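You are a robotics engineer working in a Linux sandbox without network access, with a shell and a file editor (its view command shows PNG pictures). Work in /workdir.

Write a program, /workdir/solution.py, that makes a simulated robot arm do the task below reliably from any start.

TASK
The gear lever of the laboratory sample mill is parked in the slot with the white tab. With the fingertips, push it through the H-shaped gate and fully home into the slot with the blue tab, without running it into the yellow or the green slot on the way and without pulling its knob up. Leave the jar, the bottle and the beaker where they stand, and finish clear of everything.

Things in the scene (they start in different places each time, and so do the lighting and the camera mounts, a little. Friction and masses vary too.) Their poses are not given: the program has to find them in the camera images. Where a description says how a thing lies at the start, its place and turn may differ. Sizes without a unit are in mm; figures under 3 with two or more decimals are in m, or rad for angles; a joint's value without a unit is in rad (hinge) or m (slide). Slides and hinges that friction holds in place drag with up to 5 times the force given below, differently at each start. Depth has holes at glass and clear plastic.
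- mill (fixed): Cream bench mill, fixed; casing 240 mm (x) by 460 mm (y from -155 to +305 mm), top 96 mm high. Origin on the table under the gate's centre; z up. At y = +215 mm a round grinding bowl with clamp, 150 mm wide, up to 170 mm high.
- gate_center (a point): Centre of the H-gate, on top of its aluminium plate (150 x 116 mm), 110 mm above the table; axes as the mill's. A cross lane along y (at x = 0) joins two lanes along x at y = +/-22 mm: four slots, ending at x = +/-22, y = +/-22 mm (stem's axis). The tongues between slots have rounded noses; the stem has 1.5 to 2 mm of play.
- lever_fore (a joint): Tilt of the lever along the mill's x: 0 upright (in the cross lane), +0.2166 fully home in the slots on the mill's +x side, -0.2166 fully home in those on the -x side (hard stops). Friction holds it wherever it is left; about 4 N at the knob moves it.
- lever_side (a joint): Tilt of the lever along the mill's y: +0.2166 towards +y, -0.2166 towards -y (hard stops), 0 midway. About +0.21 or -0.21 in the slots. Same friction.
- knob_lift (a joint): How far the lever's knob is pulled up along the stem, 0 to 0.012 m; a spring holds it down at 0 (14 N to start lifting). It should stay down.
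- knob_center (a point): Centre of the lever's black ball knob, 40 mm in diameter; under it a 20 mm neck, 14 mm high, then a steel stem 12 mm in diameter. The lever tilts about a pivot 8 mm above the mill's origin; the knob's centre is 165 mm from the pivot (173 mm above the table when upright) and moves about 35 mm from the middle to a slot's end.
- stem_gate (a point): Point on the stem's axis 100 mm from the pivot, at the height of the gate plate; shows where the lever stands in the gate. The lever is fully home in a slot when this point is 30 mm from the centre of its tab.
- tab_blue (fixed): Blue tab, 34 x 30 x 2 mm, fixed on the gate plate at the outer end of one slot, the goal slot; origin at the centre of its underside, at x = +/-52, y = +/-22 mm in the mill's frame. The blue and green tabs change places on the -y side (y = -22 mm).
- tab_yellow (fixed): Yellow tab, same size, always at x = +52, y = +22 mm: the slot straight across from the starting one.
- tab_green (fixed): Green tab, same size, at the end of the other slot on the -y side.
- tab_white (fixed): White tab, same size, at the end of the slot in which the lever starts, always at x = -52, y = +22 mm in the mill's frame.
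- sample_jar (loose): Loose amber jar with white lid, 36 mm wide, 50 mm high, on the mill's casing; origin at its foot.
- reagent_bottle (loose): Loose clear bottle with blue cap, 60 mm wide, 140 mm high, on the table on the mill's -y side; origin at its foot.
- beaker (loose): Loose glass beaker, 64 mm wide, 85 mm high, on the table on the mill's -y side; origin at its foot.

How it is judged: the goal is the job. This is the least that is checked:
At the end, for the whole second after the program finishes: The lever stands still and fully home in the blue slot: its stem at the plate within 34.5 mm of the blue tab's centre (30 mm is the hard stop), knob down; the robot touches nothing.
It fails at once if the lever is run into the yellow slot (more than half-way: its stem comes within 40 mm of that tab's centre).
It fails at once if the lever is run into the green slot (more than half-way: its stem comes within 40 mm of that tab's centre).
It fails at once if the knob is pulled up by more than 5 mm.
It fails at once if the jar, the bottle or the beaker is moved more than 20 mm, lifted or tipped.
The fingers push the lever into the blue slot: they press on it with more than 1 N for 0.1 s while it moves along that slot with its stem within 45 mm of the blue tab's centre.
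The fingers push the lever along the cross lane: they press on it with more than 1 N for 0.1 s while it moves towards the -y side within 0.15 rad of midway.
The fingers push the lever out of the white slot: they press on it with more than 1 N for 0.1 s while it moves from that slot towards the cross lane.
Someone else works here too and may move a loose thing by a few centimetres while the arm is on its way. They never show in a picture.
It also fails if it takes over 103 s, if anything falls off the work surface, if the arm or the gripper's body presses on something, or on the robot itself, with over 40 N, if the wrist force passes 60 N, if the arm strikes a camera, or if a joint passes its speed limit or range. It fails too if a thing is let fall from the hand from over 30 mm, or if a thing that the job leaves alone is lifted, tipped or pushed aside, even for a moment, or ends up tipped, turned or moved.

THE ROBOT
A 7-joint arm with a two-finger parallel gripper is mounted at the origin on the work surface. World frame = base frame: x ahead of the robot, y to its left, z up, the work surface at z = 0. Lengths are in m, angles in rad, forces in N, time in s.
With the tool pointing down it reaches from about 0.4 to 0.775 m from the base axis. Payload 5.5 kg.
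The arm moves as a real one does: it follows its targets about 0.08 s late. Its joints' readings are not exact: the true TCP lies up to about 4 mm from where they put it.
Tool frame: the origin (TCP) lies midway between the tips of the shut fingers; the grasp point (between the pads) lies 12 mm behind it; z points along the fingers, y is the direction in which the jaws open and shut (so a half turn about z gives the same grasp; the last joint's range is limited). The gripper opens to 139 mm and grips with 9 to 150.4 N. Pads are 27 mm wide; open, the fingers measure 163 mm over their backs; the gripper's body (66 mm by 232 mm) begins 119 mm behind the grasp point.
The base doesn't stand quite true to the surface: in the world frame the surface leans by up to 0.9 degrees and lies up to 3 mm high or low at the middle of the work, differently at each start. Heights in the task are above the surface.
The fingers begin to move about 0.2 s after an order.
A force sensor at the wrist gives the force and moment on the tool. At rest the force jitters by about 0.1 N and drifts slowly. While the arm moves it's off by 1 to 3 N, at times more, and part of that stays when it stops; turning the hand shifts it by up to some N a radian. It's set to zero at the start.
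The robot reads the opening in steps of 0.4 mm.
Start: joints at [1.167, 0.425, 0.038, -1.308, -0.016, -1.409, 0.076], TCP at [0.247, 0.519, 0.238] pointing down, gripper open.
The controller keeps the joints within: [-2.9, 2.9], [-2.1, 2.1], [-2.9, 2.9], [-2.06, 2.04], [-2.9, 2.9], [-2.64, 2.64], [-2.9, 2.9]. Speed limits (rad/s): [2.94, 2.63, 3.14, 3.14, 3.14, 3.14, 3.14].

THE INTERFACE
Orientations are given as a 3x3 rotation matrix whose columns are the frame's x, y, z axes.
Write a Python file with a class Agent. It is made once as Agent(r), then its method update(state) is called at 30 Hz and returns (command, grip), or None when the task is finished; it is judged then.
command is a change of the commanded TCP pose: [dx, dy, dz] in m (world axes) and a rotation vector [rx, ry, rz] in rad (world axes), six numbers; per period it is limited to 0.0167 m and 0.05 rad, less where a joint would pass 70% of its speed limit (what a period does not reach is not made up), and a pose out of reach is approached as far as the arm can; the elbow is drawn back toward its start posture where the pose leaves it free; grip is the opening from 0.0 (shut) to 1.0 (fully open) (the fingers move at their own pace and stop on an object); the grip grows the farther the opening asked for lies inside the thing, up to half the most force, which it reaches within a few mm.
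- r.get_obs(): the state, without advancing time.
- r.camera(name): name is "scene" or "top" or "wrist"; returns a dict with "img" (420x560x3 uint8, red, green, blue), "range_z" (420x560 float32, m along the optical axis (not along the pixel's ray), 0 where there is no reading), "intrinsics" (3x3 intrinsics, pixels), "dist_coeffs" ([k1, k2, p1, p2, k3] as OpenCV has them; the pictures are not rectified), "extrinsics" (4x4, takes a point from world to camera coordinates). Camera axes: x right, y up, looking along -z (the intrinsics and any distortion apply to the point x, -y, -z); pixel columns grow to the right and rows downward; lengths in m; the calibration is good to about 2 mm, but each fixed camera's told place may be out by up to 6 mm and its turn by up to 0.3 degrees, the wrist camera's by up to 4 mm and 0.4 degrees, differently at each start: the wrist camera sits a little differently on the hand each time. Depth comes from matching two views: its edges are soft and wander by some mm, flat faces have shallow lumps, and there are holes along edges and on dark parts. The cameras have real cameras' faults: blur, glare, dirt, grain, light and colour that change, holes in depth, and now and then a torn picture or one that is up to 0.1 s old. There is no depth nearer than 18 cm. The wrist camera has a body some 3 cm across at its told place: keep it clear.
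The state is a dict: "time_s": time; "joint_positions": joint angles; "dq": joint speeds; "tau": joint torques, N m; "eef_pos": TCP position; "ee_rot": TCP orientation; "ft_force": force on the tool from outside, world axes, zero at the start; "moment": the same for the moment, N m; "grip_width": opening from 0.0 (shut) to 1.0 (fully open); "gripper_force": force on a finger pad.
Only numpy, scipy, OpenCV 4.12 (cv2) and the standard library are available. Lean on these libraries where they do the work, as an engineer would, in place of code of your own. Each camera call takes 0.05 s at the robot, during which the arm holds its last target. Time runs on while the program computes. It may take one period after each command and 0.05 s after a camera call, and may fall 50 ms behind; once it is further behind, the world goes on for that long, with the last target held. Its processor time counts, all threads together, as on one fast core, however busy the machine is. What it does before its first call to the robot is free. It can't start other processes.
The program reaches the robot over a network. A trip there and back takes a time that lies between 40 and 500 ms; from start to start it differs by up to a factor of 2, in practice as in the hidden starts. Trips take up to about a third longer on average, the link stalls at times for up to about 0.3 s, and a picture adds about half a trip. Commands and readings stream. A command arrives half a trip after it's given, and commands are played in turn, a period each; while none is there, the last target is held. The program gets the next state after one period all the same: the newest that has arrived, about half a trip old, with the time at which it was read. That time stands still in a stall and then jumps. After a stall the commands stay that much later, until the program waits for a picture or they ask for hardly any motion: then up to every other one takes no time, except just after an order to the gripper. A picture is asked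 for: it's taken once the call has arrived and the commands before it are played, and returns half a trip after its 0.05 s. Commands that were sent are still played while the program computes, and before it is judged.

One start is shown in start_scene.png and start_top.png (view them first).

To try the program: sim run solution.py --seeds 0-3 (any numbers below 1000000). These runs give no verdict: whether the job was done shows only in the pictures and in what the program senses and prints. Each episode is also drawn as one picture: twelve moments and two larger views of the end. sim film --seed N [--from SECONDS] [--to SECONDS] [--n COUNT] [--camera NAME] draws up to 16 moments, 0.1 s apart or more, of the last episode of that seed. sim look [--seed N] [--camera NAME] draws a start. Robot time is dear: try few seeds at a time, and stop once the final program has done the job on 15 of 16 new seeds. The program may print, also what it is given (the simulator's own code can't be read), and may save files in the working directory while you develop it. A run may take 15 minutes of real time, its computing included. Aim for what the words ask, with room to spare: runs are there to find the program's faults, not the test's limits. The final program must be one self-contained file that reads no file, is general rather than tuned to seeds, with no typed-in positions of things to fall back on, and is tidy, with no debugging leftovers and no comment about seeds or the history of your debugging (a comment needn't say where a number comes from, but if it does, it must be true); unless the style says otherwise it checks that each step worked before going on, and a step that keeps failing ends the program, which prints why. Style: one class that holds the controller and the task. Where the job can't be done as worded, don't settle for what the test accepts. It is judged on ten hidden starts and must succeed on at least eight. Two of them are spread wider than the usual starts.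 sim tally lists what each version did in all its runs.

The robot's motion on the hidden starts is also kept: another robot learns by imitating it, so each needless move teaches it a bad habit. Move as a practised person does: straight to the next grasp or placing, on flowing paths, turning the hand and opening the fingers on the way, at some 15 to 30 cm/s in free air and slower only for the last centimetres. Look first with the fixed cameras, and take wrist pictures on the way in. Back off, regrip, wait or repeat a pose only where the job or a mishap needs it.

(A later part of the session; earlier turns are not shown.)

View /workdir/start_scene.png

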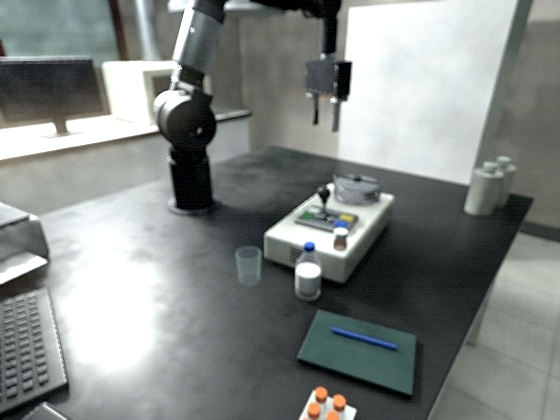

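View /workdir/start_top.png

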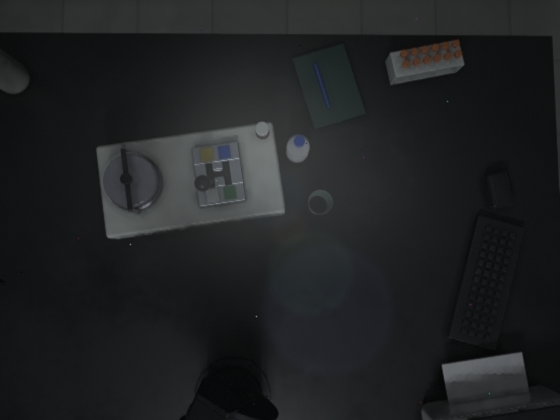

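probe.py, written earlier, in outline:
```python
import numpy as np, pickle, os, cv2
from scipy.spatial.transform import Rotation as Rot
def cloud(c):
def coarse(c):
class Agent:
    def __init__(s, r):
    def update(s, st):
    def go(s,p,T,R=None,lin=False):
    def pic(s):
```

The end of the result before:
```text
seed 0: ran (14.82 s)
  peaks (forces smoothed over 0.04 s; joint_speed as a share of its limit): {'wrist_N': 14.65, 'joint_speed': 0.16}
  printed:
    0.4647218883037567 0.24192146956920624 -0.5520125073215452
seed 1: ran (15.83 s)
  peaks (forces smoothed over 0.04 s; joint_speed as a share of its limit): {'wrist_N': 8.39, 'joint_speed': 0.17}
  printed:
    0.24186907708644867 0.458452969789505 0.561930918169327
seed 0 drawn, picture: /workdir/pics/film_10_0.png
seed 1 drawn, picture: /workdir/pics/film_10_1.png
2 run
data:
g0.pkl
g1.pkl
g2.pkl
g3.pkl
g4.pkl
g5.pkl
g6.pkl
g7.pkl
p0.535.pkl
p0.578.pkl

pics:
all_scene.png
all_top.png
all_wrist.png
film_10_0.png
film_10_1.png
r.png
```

```bash
cd /workdir; cat > v3.py <<'E'
import pickle,cv2,numpy as np,glob
from scipy.spatial.transform import Rotation as Rot
np.set_printoptions(precision=1,suppress=True,linewidth=200)
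rows=[]
for f in sorted(glob.glob('data/p0*.pkl')):
    log,pics,o,a=pickle.load(open(f,'rb'));M=Rot.from_euler('z',a).as_matrix()
    ims=[cv2.resize(p[0]['img'][70:280,140:420,::-1],None,fx=2,fy=2,interpolation=cv2.INTER_CUBIC) for p in pics]
    rows+= [np.hstack(ims[:3]),np.hstack(ims[3:])]
    print(f,[p[2] for p in pics])
    for i,(st,p) in enumerate(log):
        if i%10==0 or (165<i<255 and i%2==0): print(i,round(st['time_s'],3),(p-o)@M*1e3,(st['eef_pos']-o)@M*1e3,st['ft_force']@M,round(st['grip_width'],3),round(st['gripper_force'],1))
cv2.imwrite('pics/w.png',np.vstack(rows))
E
python3 v3.py; python3 -c "import matplotlib"
```

View /workdir/pics/w.png

View /workdir/pics/film_10_0.png

```text
data/p0.535.pkl [96, 123, 150, 231, 294, 342]
0 0.0 [-544.9  335.5  238.1] [-545.   335.7  238.1] [0. 0. 0.] 1.0 0.0
10 0.525 [-526.1  323.3  238.2] [-545.   335.7  238.1] [-0.7  0.4 -0.3] 1.0 0.0
20 0.883 [-481.6  294.2  238.4] [-522.8  321.1  238.5] [-0.7 -0.4 -0.5] 0.511 0.0
30 1.208 [-418.9  253.2  238.6] [-477.2  291.5  239. ] [ 0.8  2.1 -0.6] 0.005 0.0
40 1.542 [-345.6  205.3  238.9] [-413.5  249.9  239.3] [ 0.7  1.3 -0.2] 0.003 0.0
50 1.867 [-269.3  155.4  239.2] [-341.6  203.   239.5] [3.9 0.3 0. ] 0.003 0.0
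60 2.2 [-197.5  108.5  239.5] [-265.5  153.   240.2] [ 3.1 -1.9 -0.1] 0.003 0.0
70 2.542 [-137.9   69.5  239.8] [-192.1  105.2  240.5] [ 3.8 -2.8  0.2] 0.003 0.0
80 2.875 [-97.9  43.4 239.9] [-133.5   66.4  240.5] [ 6.6 -2.8 -0.2] 0.003 0.0
90 3.208 [-85.  35. 240.] [-94.8  40.3 240.6] [ 6.3 -4.  -0.1] 0.003 0.0
100 3.867 [-85.   35.  234.3] [-85.1  35.6 240.8] [ 5.8 -3.1 -0.4] 0.003 0.0
110 4.192 [-85.   35.  207.9] [-85.1  35.2 231.9] [ 6.4 -3.3  0.4] 0.003 0.0
120 4.533 [-85.  35. 200.] [-85.2  34.9 205.2] [ 5.7 -2.3 -1.1] 0.003 0.0
130 5.175 [-85.   35.  185.4] [-84.7  35.  200.4] [ 5.7 -3.6  0.3] 0.003 0.0
140 5.483 [-85.   35.  157.5] [-84.6  35.4 183.9] [ 5.9 -3.6  0.5] 0.003 0.0
150 5.825 [-84.3  35.  155.1] [-85.2  34.6 155.8] [ 6.1 -3.2 -1. ] 0.003 0.0
160 6.442 [-77.5  35.  155.7] [-83.6  35.2 155.6] [ 5.1 -3.1 -0.7] 0.003 0.0
166 6.658 [-73.4  35.  156.1] [-78.7  35.2 156.4] [ 6.  -2.6  0.1] 0.003 0.0
168 6.7 [-72.1  35.  156.3] [-77.9  35.2 156.3] [ 6.2 -2.6  0.2] 0.003 0.0
170 6.792 [-70.7  35.  156.4] [-76.1  35.1 156.2] [ 5.7 -3.1 -0.2] 0.003 0.0
172 6.858 [-69.4  35.  156.5] [-74.8  35.  156.3] [ 5.7 -3.1  0.1] 0.003 0.0
174 6.925 [-68.   35.  156.7] [-73.4  35.  156.4] [ 5.3 -2.8  0.2] 0.003 0.0
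176 6.975 [-66.6  35.  156.8] [-72.5  35.1 156.5] [ 5.7 -2.9  0.2] 0.003 0.0
178 7.033 [-65.3  35.  156.9] [-71.4  35.1 156.7] [ 6.2 -3.4 -0.1] 0.003 0.0
180 7.125 [-63.9  35.  157.1] [-69.6  35.1 156.9] [ 5.5 -3.   0.4] 0.003 0.0
182 7.192 [-62.6  35.  157.2] [-68.4  35.1 157. ] [ 5.7 -2.7  0.3] 0.003 0.0
184 7.267 [-61.2  35.  157.3] [-66.9  35.1 157.2] [ 5.3 -2.8 -0.2] 0.003 0.0
186 7.333 [-59.8  35.  157.5] [-65.8  35.1 157.2] [ 1.8 -2.5  1. ] 0.003 2.2
188 7.375 [-58.5  35.  157.6] [-65.7  35.1 157.2] [-0.8 -1.9  3.5] 0.003 3.4
190 7.467 [-57.1  35.  157.7] [-64.6  35.5 157.3] [-3.3 -1.6  7.8] 0.003 4.5
192 7.525 [-55.8  35.  157.9] [-63.4  35.6 157.6] [-3.6 -1.1  9.7] 0.003 4.7
194 7.6 [-54.4  35.  158. ] [-61.7  35.7 157.9] [-3.9 -1.3 10.8] 0.003 4.8
196 7.65 [-53.   35.  158.1] [-60.7  35.7 158. ] [-3.9 -1.6 10.8] 0.003 4.7
198 7.717 [-51.7  35.  158.3] [-59.3  35.7 158.2] [-3.5 -1.2 10.7] 0.003 4.6
200 7.792 [-50.3  35.  158.4] [-57.7  35.7 158.3] [-3.3 -1.2 10.3] 0.003 4.5
202 7.858 [-49.   35.  158.5] [-56.3  35.7 158.5] [-2.8 -1.5 10.5] 0.003 4.4
204 7.908 [-47.6  35.  158.7] [-55.3  35.6 158.6] [-3.5 -1.4 10.9] 0.003 4.4
206 7.992 [-46.2  35.  158.8] [-53.6  35.6 158.7] [-3.1 -2.4  9.8] 0.003 4.3
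208 8.067 [-44.9  35.  158.9] [-52.   35.6 158.9] [-3.2 -1.7 10.1] 0.003 4.3
210 8.125 [-43.5  35.  159.1] [-50.8  35.6 159. ] [-3.1 -1.9 10.1] 0.003 4.2
212 8.175 [-42.2  35.  159.2] [-49.7  35.6 159.1] [-2.9 -1.8  9.8] 0.003 4.1
214 8.258 [-40.8  35.  159.3] [-48.   35.5 159.2] [-2.  -2.   9.8] 0.003 4.1
216 8.325 [-39.4  35.  159.5] [-46.6  35.5 159.4] [-2.  -2.8  9.9] 0.003 4.0
218 8.392 [-38.1  35.  159.6] [-45.2  35.5 159.5] [-2.2 -2.5  9.4] 0.003 3.9
220 8.467 [-36.7  35.  159.7] [-43.7  35.5 159.7] [-2.2 -2.4  8.8] 0.003 3.9
222 8.533 [-35.4  35.  159.9] [-42.3  35.5 159.8] [-2.1 -1.8  8.4] 0.003 3.8
224 8.583 [-34.  35. 160.] [-41.3  35.5 159.9] [-2.  -2.1  8.3] 0.003 3.8
226 8.65 [-34.  35. 160.] [-39.9  35.5 160. ] [-1.4 -2.9  8.5] 0.003 3.8
228 8.708 [-34.  35. 160.] [-38.7  35.5 160.1] [-1.4 -2.6  9.3] 0.003 3.7
230 8.792 [-34.  35. 160.] [-37.   35.5 160.3] [-1.2 -1.9  8.8] 0.003 3.7
232 9.167 [-34.5  35.  160. ] [-34.6  35.5 160.1] [-1.2 -2.8  8.4] 0.003 3.5
234 9.225 [-35.9  35.  160. ] [-34.6  35.5 160.1] [-1.2 -2.9  8.2] 0.003 3.5
236 9.3 [-37.9  35.  160. ] [-34.6  35.5 160.1] [-1.2 -2.8  8.3] 0.003 3.5
238 9.367 [-40.  35. 160.] [-34.6  35.5 160.1] [-1.1 -2.8  8.1] 0.003 3.5
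240 9.433 [-42.1  35.  160. ] [-34.9  35.4 159.9] [ 2.7 -3.   3.9] 0.003 1.6
242 9.45 [-43.9  35.  160. ] [-35.1  35.2 159.8] [ 4.7 -3.1  1.5] 0.003 0.6
244 9.575 [-44.9  35.  160. ] [-37.2  34.1 159.3] [ 6.2 -3.2 -0.4] 0.003 0.0
246 9.625 [-45.   35.3 160. ] [-38.5  34.  159.6] [ 6.4 -2.8  0.2] 0.003 0.0
248 9.692 [-45.   37.2 160. ] [-40.2  34.2 160.1] [ 6.4 -2.9  0.2] 0.003 0.0
250 9.75 [-45.   40.7 160. ] [-41.9  34.5 160.4] [ 6.  -3.5  0. ] 0.003 0.0
252 9.833 [-45.   45.4 160. ] [-44.   34.9 160.7] [ 5.5 -3.   0.3] 0.003 0.0
254 9.9 [-45.   50.7 160. ] [-44.8  35.2 160.9] [ 5.1 -3.1  0. ] 0.003 0.0
260 10.1 [-45.   67.1 160. ] [-44.1  42.3 161.4] [ 6.5 -3.3  0.4] 0.003 0.0
270 10.433 [-40.7  76.  160. ] [-45.1  69.2 159.8] [ 6.1 -2.2 -0.1] 0.003 0.0
280 10.767 [-11.7  82.4 160. ] [-39.5  77.4 161.7] [ 4.5 -3.8  0.8] 0.003 0.0
290 11.108 [  0.  85. 160.] [ -8.7  82.6 159.2] [ 6.6 -3.6 -0.7] 0.003 0.0
300 11.75 [  0.   85.  178.1] [  0.1  85.5 160.6] [ 5.9 -3.2 -0.2] 0.003 0.0
310 12.083 [  0.   85.  223.3] [ -0.1  84.9 186.6] [ 6.2 -2.6 -0.8] 0.003 0.0
320 12.417 [ -7.9  68.1 230. ] [  0.7  85.4 229.1] [ 4.8 -2.7  1.2] 0.003 0.0
330 12.75 [-34.3  12.2 230. ] [-13.1  59.2 228.3] [ 5.3 -3.4  0.7] 0.003 0.0
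340 13.083 [-40.  -0. 230.] [-37.1   6.  231.7] [ 5.9 -3.8  0.4] 0.003 0.0
data/p0.578.pkl [96, 123, 150, 231, 294, 342]
0 0.0 [-18.2 593.4 237.9] [-18.1 593.6 237.9] [0. 0. 0.] 1.0 0.0
10 0.608 [-20.9 570.6 238. ] [-18.1 593.6 237.9] [ 0.   0.1 -0.3] 1.0 0.0
20 0.95 [-27.4 516.5 238.2] [-20.1 578.5 237.6] [ 0.3  0.8 -0.2] 0.719 0.0
30 1.283 [-36.5 440.4 238.5] [-25.4 529.4 239. ] [0.6 0.9 0.5] 0.043 0.0
40 1.617 [-47.1 351.4 238.8] [-34.  457.  239.3] [-0.2  2.6 -1.2] 0.003 0.0
50 1.942 [-58.2 258.8 239.1] [-44.2 372.2 239.7] [ 2.   0.6 -0.7] 0.003 0.0
60 2.25 [-68.6 171.6 239.5] [-54.6 286.5 240.1] [ 1.  -0.3 -0.8] 0.003 0.0
70 2.625 [-77.3  99.2 239.8] [-66.7 186.  240.9] [-0.4  0.5  1.2] 0.003 0.0
80 2.958 [-83.1  50.6 239.9] [-76.  109.9 240.9] [-3.   0.3  0.1] 0.003 0.0
90 3.292 [-85.  35. 240.] [-83.4  55.3 241. ] [-0.7  0.1 -0.8] 0.003 0.0
100 4.058 [-85.   35.  234.3] [-84.2  35.5 240.8] [-1.2  0.6 -0.1] 0.003 0.0
110 4.4 [-85.   35.  207.9] [-85.   35.3 236.4] [-1.5  0.6  1.3] 0.003 0.0
120 4.717 [-85.  35. 200.] [-84.6  35.  214.9] [-1.2 -0.2  0.1] 0.003 0.0
130 5.508 [-85.   35.  185.4] [-84.6  35.  200.6] [-1.4  0.4  0.3] 0.003 0.0
140 5.858 [-85.   35.  157.5] [-84.   35.  189.7] [-1.5  0.1  0.8] 0.003 0.0
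150 6.175 [-84.3  35.  155.1] [-85.3  35.2 160.2] [-2.   0.7 -0.7] 0.003 0.0
160 6.983 [-77.5  35.  155.7] [-84.6  35.1 155.6] [-1.7  0.3 -0. ] 0.003 0.0
166 7.167 [-73.4  35.  156.1] [-80.9  35.1 156.7] [-1.7  0.8  0. ] 0.003 0.0
168 7.233 [-72.1  35.  156.3] [-79.6  35.  156.8] [-1.8  0.1 -0.2] 0.003 0.0
170 7.317 [-70.7  35.  156.4] [-78.   35.1 156.6] [-2.   0.2  0.2] 0.003 0.0
172 7.383 [-69.4  35.  156.5] [-76.8  35.1 156.5] [-2.   0.4  0.2] 0.003 0.0
174 7.45 [-68.   35.  156.7] [-75.5  35.1 156.5] [-1.5  0.3  0.3] 0.003 0.0
176 7.517 [-66.6  35.  156.8] [-74.2  35.1 156.6] [-1.9  0.6  0.2] 0.003 0.0
178 7.583 [-65.3  35.  156.9] [-72.8  35.1 156.7] [-1.9  0.4  0.1] 0.003 0.0
180 7.65 [-63.9  35.  157.1] [-71.5  35.1 156.9] [-1.8  0.   0.1] 0.003 0.0
182 7.7 [-62.6  35.  157.2] [-70.5  35.1 157. ] [-1.7  0.1  0.2] 0.003 0.0
184 7.775 [-61.2  35.  157.3] [-68.9  35.1 157.2] [-1.6  0.2  0.4] 0.003 0.0
186 7.85 [-59.8  35.  157.5] [-67.4  35.1 157.3] [-1.7  0.9 -0.1] 0.003 0.0
188 7.917 [-58.5  35.  157.6] [-66.1  35.1 157.4] [-2.2  0.4  0.2] 0.003 0.0
190 7.983 [-57.1  35.  157.7] [-64.7  35.1 157.6] [-1.7  0.2  0.5] 0.003 0.0
192 8.0 [-55.8  35.  157.9] [-64.4  35.1 157.6] [-1.6  0.6  0.5] 0.003 0.0
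194 8.117 [-54.4  35.  158. ] [-62.   35.1 157.8] [-2.1  0.6  0.5] 0.003 0.6
196 8.175 [-53.   35.  158.1] [-61.6  35.2 157.9] [-6.2  1.   1.4] 0.003 2.2
198 8.25 [-51.7  35.  158.3] [-60.6  35.1 158. ] [-7.8  2.   5.3] 0.003 2.9
200 8.317 [-50.3  35.  158.4] [-59.1  35.1 158.2] [-7.9  1.8  6. ] 0.003 2.9
202 8.375 [-49.   35.  158.5] [-57.8  35.1 158.4] [-7.5  1.8  6.7] 0.003 2.9
204 8.45 [-47.6  35.  158.7] [-56.3  35.  158.6] [-6.9  1.7  5.5] 0.003 2.8
206 8.508 [-46.2  35.  158.8] [-55.1  35.  158.7] [-7.2  1.5  5.8] 0.003 2.8
208 8.567 [-44.9  35.  158.9] [-53.8  35.  158.8] [-7.3  1.7  5.5] 0.003 2.7
210 8.617 [-43.5  35.  159.1] [-52.8  35.  158.9] [-6.9  1.9  5.4] 0.003 2.7
212 8.675 [-42.2  35.  159.2] [-51.6  35.  159.1] [-7.2  1.5  5.4] 0.003 2.7
214 8.767 [-40.8  35.  159.3] [-49.7  35.  159.3] [-6.7  1.2  5.5] 0.003 2.6
216 8.817 [-39.4  35.  159.5] [-48.7  35.  159.4] [-7.   1.   5.6] 0.003 2.6
218 8.883 [-38.1  35.  159.6] [-47.3  34.9 159.5] [-7.1  1.2  5.3] 0.003 2.6
220 8.95 [-36.7  35.  159.7] [-45.9  34.9 159.6] [-6.7  1.3  4.8] 0.003 2.5
222 9.05 [-35.4  35.  159.9] [-43.9  34.9 159.8] [-6.3  0.9  4.8] 0.003 2.5
224 9.117 [-34.  35. 160.] [-42.5  34.9 160. ] [-6.6  0.9  5.2] 0.003 2.4
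226 9.183 [-34.  35. 160.] [-41.1  34.9 160.1] [-6.2  0.9  5.2] 0.003 2.4
228 9.233 [-34.  35. 160.] [-40.   34.9 160.2] [-6.2  1.1  5.4] 0.003 2.4
230 9.3 [-34.  35. 160.] [-38.4  34.9 160.3] [-5.9  1.2  5. ] 0.003 2.4
232 9.833 [-34.5  35.  160. ] [-33.5  35.  160.3] [-5.6  0.7  4.4] 0.003 2.1
234 9.917 [-35.9  35.  160. ] [-33.5  35.  160.3] [-5.9  0.6  4.4] 0.003 2.1
236 9.983 [-37.9  35.  160. ] [-33.5  35.  160.3] [-5.6  0.9  4.1] 0.003 2.1
238 10.042 [-40.  35. 160.] [-33.5  35.  160.3] [-5.3  0.   2.8] 0.003 1.9
240 10.117 [-42.1  35.  160. ] [-33.6  35.  160.4] [-4.1 -0.5  1.3] 0.003 1.3
242 10.175 [-43.9  35.  160. ] [-33.8  35.3 160.4] [-1.6 -0.1  0.5] 0.003 0.2
244 10.25 [-44.9  35.  160. ] [-34.8  35.7 160.3] [-1.   0.3  0.3] 0.003 0.0
246 10.325 [-45.   35.3 160. ] [-36.6  36.  160.2] [-1.2 -0.3  0.3] 0.003 0.0
248 10.383 [-45.   37.2 160. ] [-38.3  36.2 160.3] [-1.1  0.3  0.1] 0.003 0.0
250 10.433 [-45.   40.7 160. ] [-39.9  36.2 160.5] [-1.3  0.5  0.7] 0.003 0.0
252 10.467 [-45.   45.4 160. ] [-40.9  36.  160.7] [-1.4  0.3  0.1] 0.003 0.0
254 10.558 [-45.   50.7 160. ] [-43.4  35.6 161. ] [-2.   0.3 -0.4] 0.003 0.0
260 10.775 [-45.   67.1 160. ] [-45.5  37.4 160.3] [-1.7 -0.1 -0.2] 0.003 0.0
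270 11.125 [-40.7  76.  160. ] [-44.4  66.3 161.1] [-1.3  0.8 -0.2] 0.003 0.0
280 11.417 [-11.7  82.4 160. ] [-43.1  75.7 161.3] [-2.5  0.3 -0.6] 0.003 0.0
290 11.792 [ -0.  85. 160.] [-13.9  82.1 159.4] [-0.5  0.6 -0.6] 0.003 0.0
300 12.517 [ -0.   85.  178.1] [  0.6  85.3 160.6] [-1.7  0.5  0.5] 0.003 0.0
310 12.85 [ -0.   85.  223.3] [ -0.3  85.5 171.1] [-1.   0.5 -0.2] 0.003 0.0
320 13.2 [ -7.9  68.1 230. ] [  1.1  84.8 218.7] [-1.3  0.4  1.5] 0.003 0.0
330 13.542 [-34.3  12.2 230. ] [ -2.5  77.6 231.1] [-0.8  2.6  0.1] 0.003 0.0
340 13.875 [-40.  -0. 230.] [-30.5  20.4 231.3] [-1.4 -1.3  0.4] 0.003 0.0
Traceback (most recent call last):
  File "<string>", line 1, in <module>
    import matplotlib
ModuleNotFoundError: No module named 'matplotlib'
```

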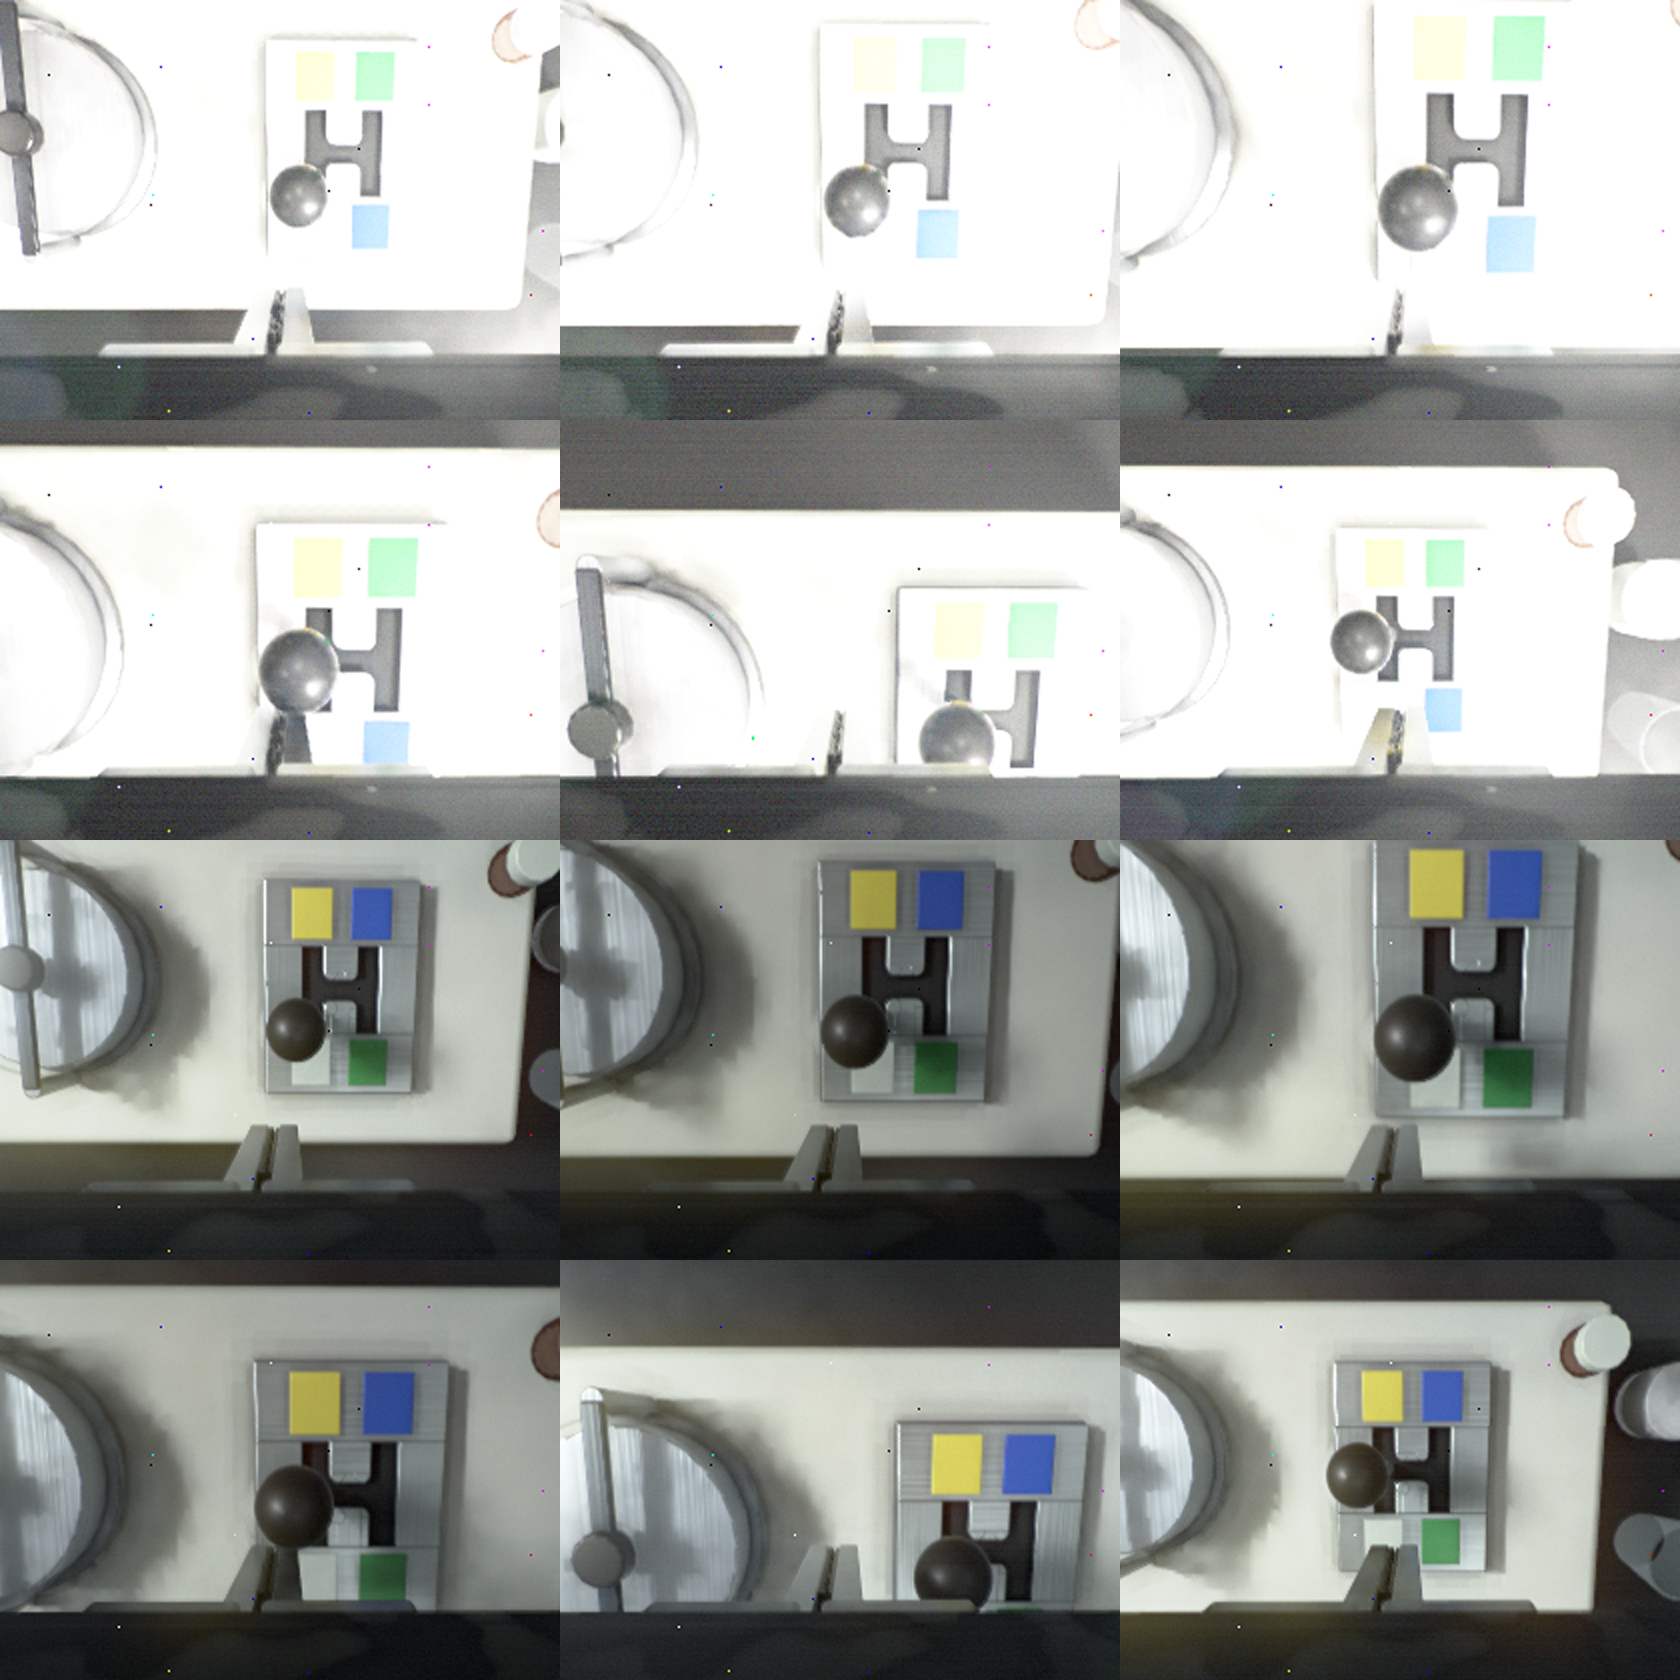

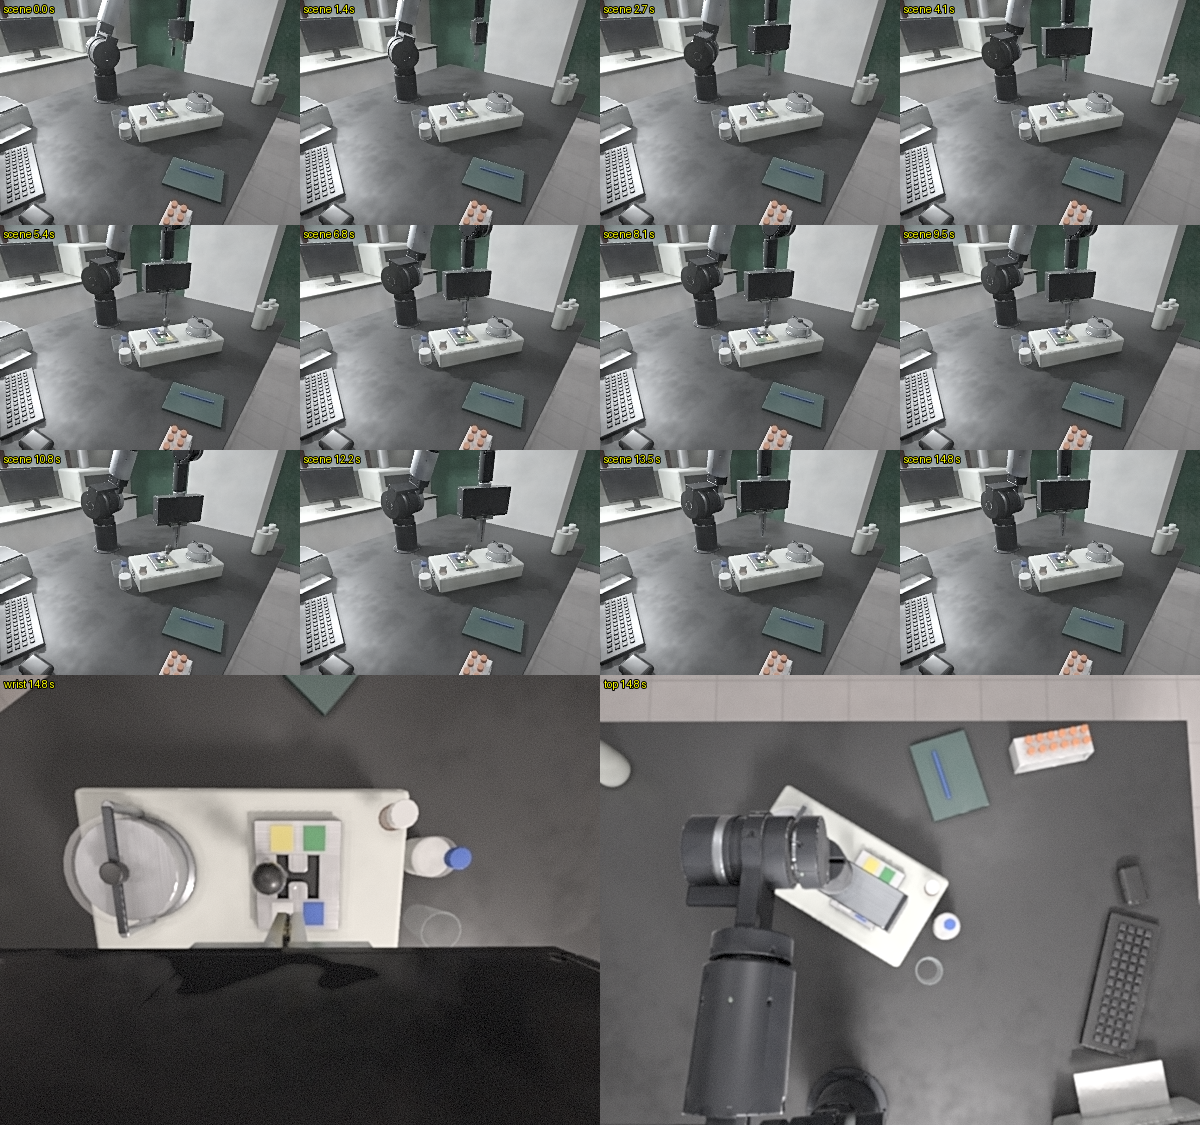

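```bash
cd /workdir; cat > v4.py <<'E'
import pickle,cv2,numpy as np,glob
from scipy.spatial.transform import Rotation as Rot
from probe import cloud
np.set_printoptions(precision=2,suppress=True,linewidth=200)
def proj(c,P):
    q=P@c['extrinsics'][:3,:3].T+c['extrinsics'][:3,3]; q=q*[1,-1,-1]
    K=c['intrinsics'];return q[...,:2]/q[...,2:]*[K[0,0],K[1,1]]+K[:2,2]
o_=[];o2=[]
for f in sorted(glob.glob('data/p0*.pkl')):
    log,pics,o,a=pickle.load(open(f,'rb'));M=Rot.from_euler('z',a).as_matrix()
    for p in pics:
        c=p[0];P=(cloud(c)-o)@M;m=(abs(P[...,0])<.07)&(abs(P[...,1])<.05)&(abs(P[...,2]-.11)<.015)
        m2=(abs(P[...,0])<.11)&(abs(P[...,1])<.12)&(abs(P[...,1])>.07)&(abs(P[...,2]-.096)<.015)
        print(np.median(P[m][:,2])*1e3,m.sum(),np.median(P[m2][:,2])*1e3, (np.linalg.inv(c['extrinsics'])[:3,3]-p[1]['eef_pos'])@M*1e3)
    c=pics[1][0];P=(cloud(c)-o)@M;m=(abs(P[...,0])<.07)&(abs(P[...,1])<.05)&(abs(P[...,2]-.11)<.015);z=np.median(P[m][:,2])
    i,j=np.mgrid[:800,:800];G=np.dstack([.08-i*.0002,.08-j*.0002,0*i+z])@M.T+o;uv=proj(c,G).astype('f4')
    o_.append(cv2.remap(c['img'],uv,None,cv2.INTER_CUBIC)[...,::-1])
    zz=cv2.applyColorMap(np.clip((P[...,2]-.08)/.12*255,0,255).astype('u1'),cv2.COLORMAP_TURBO);zz[c['range_z']==0]=0
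    o2.append(cv2.remap(zz,uv,None,cv2.INTER_NEAREST))
    for i in list(range(178,200))+list(range(250,300,2)):
        st=log[i][0];print(i,(st['eef_pos']-o)@M*1e3,st['ft_force']@M,st['moment']@M,round(st['gripper_force'],2))
cv2.imwrite('pics/w.png',np.vstack([np.hstack(o_),np.hstack(o2)]))
E
python3 v4.py
```

View /workdir/pics/w.png

```text
113.5900391438168 5042 99.96011904669477 [ 70.76 -11.03 240.76]
113.76320857989015 5894 99.89232865843506 [ 70.48 -10.97 240.57]
113.78789271576333 8881 99.98006781424861 [ 70.48 -11.07 240.71]
114.11491329505341 7249 100.01739375192257 [ 70.79 -11.29 241.4 ]
113.797231325235 5657 99.6955038089645 [ 70.59 -11.56 240.71]
114.26286869828472 4876 100.34684390135168 [ 70.27 -11.69 242.63]
178 [-71.41  35.06 156.67] [ 6.23 -3.36 -0.1 ] [-0.11 -0.19 -0.06] 0.0
179 [-70.25  35.09 156.82] [ 5.22 -2.9   0.08] [-0.1  -0.18 -0.06] 0.0
180 [-69.6   35.1  156.89] [ 5.5  -3.02  0.41] [-0.09 -0.19 -0.06] 0.0
181 [-69.3   35.1  156.91] [ 5.58 -2.77  0.56] [-0.09 -0.19 -0.06] 0.0
182 [-68.37  35.09 157.  ] [ 5.68 -2.72  0.33] [-0.1  -0.18 -0.07] 0.0
183 [-67.72  35.1  157.07] [ 5.63 -2.72 -0.04] [-0.09 -0.19 -0.06] 0.0
184 [-66.89  35.11 157.15] [ 5.26 -2.82 -0.22] [-0.1  -0.19 -0.07] 0.0
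185 [-66.21  35.11 157.22] [ 5.93 -2.98 -0.28] [-0.11 -0.14 -0.06] 0.22
186 [-65.85  35.12 157.23] [ 1.8  -2.52  1.04] [ 0.01  0.94 -0.09] 2.21
187 [-65.81  35.11 157.22] [ 1.4  -2.5   1.63] [ 0.04  1.1  -0.1 ] 2.44
188 [-65.68  35.14 157.19] [-0.81 -1.88  3.51] [ 0.13  1.63 -0.1 ] 3.42
189 [-65.15  35.36 157.22] [-3.15 -1.52  6.42] [ 0.2   2.07 -0.12] 4.28
190 [-64.56  35.47 157.31] [-3.35 -1.57  7.82] [ 0.22  2.13 -0.11] 4.46
191 [-64.22  35.53 157.38] [-3.3  -1.21  8.29] [ 0.22  2.15 -0.12] 4.53
192 [-63.35  35.62 157.56] [-3.56 -1.06  9.7 ] [ 0.24  2.21 -0.12] 4.67
193 [-62.63  35.67 157.71] [-3.68 -0.94 10.77] [ 0.27  2.27 -0.11] 4.79
194 [-61.73  35.74 157.88] [-3.87 -1.26 10.85] [ 0.24  2.26 -0.12] 4.78
195 [-61.02  35.76 157.99] [-3.83 -1.35 10.69] [ 0.22  2.25 -0.12] 4.73
196 [-60.66  35.74 158.05] [-3.88 -1.64 10.79] [ 0.22  2.24 -0.12] 4.74
197 [-59.61  35.73 158.16] [-3.54 -1.34 10.34] [ 0.2   2.16 -0.11] 4.62
198 [-59.27  35.73 158.19] [-3.45 -1.16 10.7 ] [ 0.2   2.17 -0.12] 4.63
199 [-58.57  35.7  158.26] [-3.86 -1.55 10.45] [ 0.18  2.15 -0.12] 4.56
250 [-41.85  34.5  160.38] [ 6.   -3.46  0.03] [-0.11 -0.19 -0.07] 0.0
252 [-44.04  34.89 160.66] [ 5.53 -2.95  0.28] [-0.09 -0.16 -0.06] 0.0
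254 [-44.85  35.21 160.87] [ 5.12 -3.14  0.04] [-0.12 -0.15 -0.06] 0.0
256 [-45.    35.68 160.89] [ 5.64 -4.   -0.41] [-0.19 -0.18 -0.06] 0.0
258 [-44.72  38.03 161.12] [ 5.22 -3.15 -0.85] [-0.23 -0.16 -0.07] 0.0
260 [-44.12  42.27 161.39] [ 6.49 -3.29  0.42] [-0.16 -0.23 -0.06] 0.0
262 [-44.27  48.1  161.19] [ 5.46 -2.95  0.12] [-0.15 -0.2  -0.07] 0.0
264 [-44.54  53.12 160.76] [ 4.61 -3.04  0.11] [-0.12 -0.2  -0.06] 0.0
266 [-44.8   58.21 160.34] [ 6.04 -3.31  0.16] [-0.09 -0.19 -0.06] 0.0
268 [-45.05  65.07 159.95] [ 5.99 -2.9  -0.35] [-0.06 -0.19 -0.06] 0.0
270 [-45.15  69.23 159.83] [ 6.06 -2.21 -0.11] [-0.06 -0.2  -0.06] 0.0
272 [-45.2   73.29 159.79] [ 6.03 -2.47  0.29] [-0.01 -0.2  -0.06] 0.0
274 [-45.23  74.91 159.79] [ 5.8  -2.14  0.09] [-0.01 -0.19 -0.07] 0.0
276 [-45.04  75.76 160.01] [ 5.66 -3.09 -0.08] [-0.08 -0.12 -0.06] 0.0
278 [-43.77  76.3  160.7 ] [ 5.31 -3.06  0.66] [-0.12 -0.07 -0.07] 0.0
280 [-39.54  77.39 161.66] [ 4.54 -3.8   0.85] [-0.12 -0.1  -0.06] 0.0
282 [-33.38  78.54 161.75] [ 5.49 -3.57 -0.37] [-0.11 -0.15 -0.06] 0.0
284 [-28.77  79.26 161.32] [ 6.32 -3.2   0.23] [-0.11 -0.16 -0.06] 0.0
286 [-23.17  80.11 160.59] [ 6.74 -3.07 -0.22] [-0.11 -0.2  -0.07] 0.0
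288 [-14.45  81.52 159.62] [ 6.64 -3.17  0.15] [-0.1  -0.23 -0.06] 0.0
290 [ -8.72  82.56 159.24] [ 6.59 -3.6  -0.67] [-0.1  -0.26 -0.06] 0.0
292 [ -5.1   83.29 159.13] [ 5.5  -2.82 -0.49] [-0.09 -0.27 -0.06] 0.0
294 [ -2.26  83.87 159.09] [ 6.   -2.42 -0.56] [-0.08 -0.29 -0.07] 0.0
296 [  0.24  85.67 160.73] [ 5.61 -3.08 -0.1 ] [-0.1  -0.19 -0.06] 0.0
298 [  0.21  85.63 160.74] [ 5.91 -3.31  0.05] [-0.09 -0.2  -0.06] 0.0
109.24300956965318 5626 95.24692183939942 [ 70.48 -11.26 240.92]
109.12567109236349 6979 95.15065301697845 [ 70.45 -11.19 240.52]
109.11966912826004 9401 95.0556897025862 [ 70.42 -11.15 240.81]
109.41358805347996 7423 95.09169408862856 [ 70.26 -11.14 241.52]
108.97384224084905 5800 94.66094198192077 [ 70.45 -11.21 241.17]
109.65856241192978 5293 95.57877513098403 [ 69.35 -12.65 241.57]
178 [-72.84  35.11 156.73] [-1.9   0.44  0.1 ] [ 0.01  0.01 -0.  ] 0.0
179 [-72.16  35.1  156.81] [-1.87  0.69 -0.42] [ 0.01  0.01 -0.  ] 0.0
180 [-71.48  35.1  156.9 ] [-1.8   0.03  0.07] [0.01 0.01 0.  ] 0.0
181 [-71.14  35.1  156.94] [-1.96 -0.22  0.02] [ 0.01  0.01 -0.01] 0.0
182 [-70.46  35.1  157.02] [-1.69  0.05  0.17] [0.01 0.01 0.  ] 0.0
183 [-69.62  35.11 157.1 ] [-1.75  0.07  0.78] [0.01 0.   0.  ] 0.0
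184 [-68.93  35.1  157.18] [-1.56  0.18  0.44] [ 0.    0.01 -0.  ] 0.0
185 [-68.09  35.11 157.25] [-1.87  0.62  0.87] [0.01 0.01 0.  ] 0.0
186 [-67.42  35.12 157.31] [-1.72  0.91 -0.07] [0.01 0.01 0.  ] 0.0
187 [-66.74  35.12 157.37] [-1.52  0.37 -0.08] [ 0.    0.01 -0.  ] 0.0
188 [-66.06  35.11 157.45] [-2.17  0.36  0.16] [ 0.01  0.01 -0.  ] 0.0
189 [-65.39  35.12 157.5 ] [-1.25  0.08  0.27] [ 0.    0.01 -0.01] 0.0
190 [-64.72  35.12 157.56] [-1.74  0.18  0.45] [-0.    0.01 -0.  ] 0.0
191 [-64.37  35.12 157.6 ] [-1.57  0.55  0.46] [ 0.    0.01 -0.  ] 0.0
192 [-64.37  35.12 157.6 ] [-1.57  0.55  0.46] [ 0.    0.01 -0.  ] 0.0
193 [-63.7   35.13 157.66] [-1.65  0.58  0.04] [-0.    0.01 -0.  ] 0.0
194 [-62.01  35.13 157.83] [-2.1   0.57  0.52] [ 0.03  0.26 -0.01] 0.58
195 [-61.76  35.15 157.85] [-4.68  0.54  0.65] [ 0.05  0.98 -0.04] 1.86
196 [-61.64  35.2  157.85] [-6.23  0.97  1.4 ] [ 0.1   1.26 -0.05] 2.23
197 [-61.18  35.17 157.88] [-6.79  1.6   2.83] [ 0.22  1.44 -0.04] 2.61
198 [-60.56  35.13 157.98] [-7.77  2.02  5.26] [ 0.32  1.53 -0.03] 2.87
199 [-59.84  35.09 158.11] [-7.76  2.29  6.26] [ 0.35  1.54 -0.04] 2.91
250 [-39.87  36.16 160.48] [-1.3   0.54  0.68] [ 0.03  0.01 -0.  ] 0.0
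252 [-40.93  36.04 160.66] [-1.4   0.29  0.08] [0.01 0.02 0.  ] 0.0
254 [-43.39  35.61 161.05] [-1.97  0.25 -0.43] [0.02 0.05 0.  ] 0.0
256 [-44.07  35.43 161.16] [-1.45 -0.03 -0.06] [0.   0.07 0.  ] 0.0
258 [-44.54  35.33 161.14] [-1.13  0.64  0.35] [ 0.02 -0.02  0.  ] 0.0
260 [-45.54  37.36 160.34] [-1.69 -0.07 -0.22] [-0.11  0.02  0.  ] 0.0
262 [-45.85  41.31 160.  ] [-1.92  0.32  0.27] [-0.09  0.04 -0.  ] 0.0
264 [-45.53  47.6  160.12] [-1.03  0.19  0.27] [-0.03  0.01 -0.  ] 0.0
266 [-45.03  53.83 160.49] [-1.48 -0.02  0.66] [ 0.01  0.   -0.01] 0.0
268 [-44.63  59.97 160.85] [-2.12  0.96  0.89] [ 0.04  0.01 -0.01] 0.0
270 [-44.36  66.25 161.09] [-1.3   0.78 -0.18] [ 0.05  0.   -0.01] 0.0
272 [-44.27  69.27 161.14] [-1.58  0.6   0.19] [ 0.07  0.01 -0.01] 0.0
274 [-44.21  72.26 161.14] [-1.28  1.31  0.44] [ 0.09  0.01 -0.  ] 0.0
276 [-44.17  75.48 161.08] [-1.52  1.54  0.09] [ 0.11  0.02 -0.01] 0.0
278 [-44.01  75.85 161.07] [-2.25  0.5  -0.16] [0.05 0.15 0.01] 0.0
280 [-43.12  75.72 161.26] [-2.49  0.34 -0.58] [ 0.02  0.17 -0.01] 0.0
282 [-39.6   75.57 161.8 ] [-2.29 -0.08 -0.03] [-0.04  0.1  -0.01] 0.0
284 [-31.99  77.01 161.68] [-2.23  0.5   0.31] [-0.02  0.06  0.  ] 0.0
286 [-26.71  78.42 161.12] [-2.28 -0.23  0.08] [ 0.    0.03 -0.01] 0.0
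288 [-21.2   79.97 160.5 ] [-2.06  0.57 -0.9 ] [ 0.01  0.02 -0.01] 0.0
290 [-13.89  82.13 159.42] [-0.52  0.59 -0.65] [ 0.03 -0.07  0.  ] 0.0
292 [-10.7   82.99 159.4 ] [-2.8   0.48  0.37] [ 0.01  0.08 -0.  ] 0.0
294 [ -7.08  83.56 159.93] [-1.43  0.83  1.21] [-0.01  0.   -0.01] 0.0
296 [  0.5   85.34 160.41] [-1.83  0.28  0.34] [ 0.    0.01 -0.  ] 0.0
298 [  0.55  85.33 160.57] [-1.72  0.33  0.34] [ 0.    0.01 -0.01] 0.0
```

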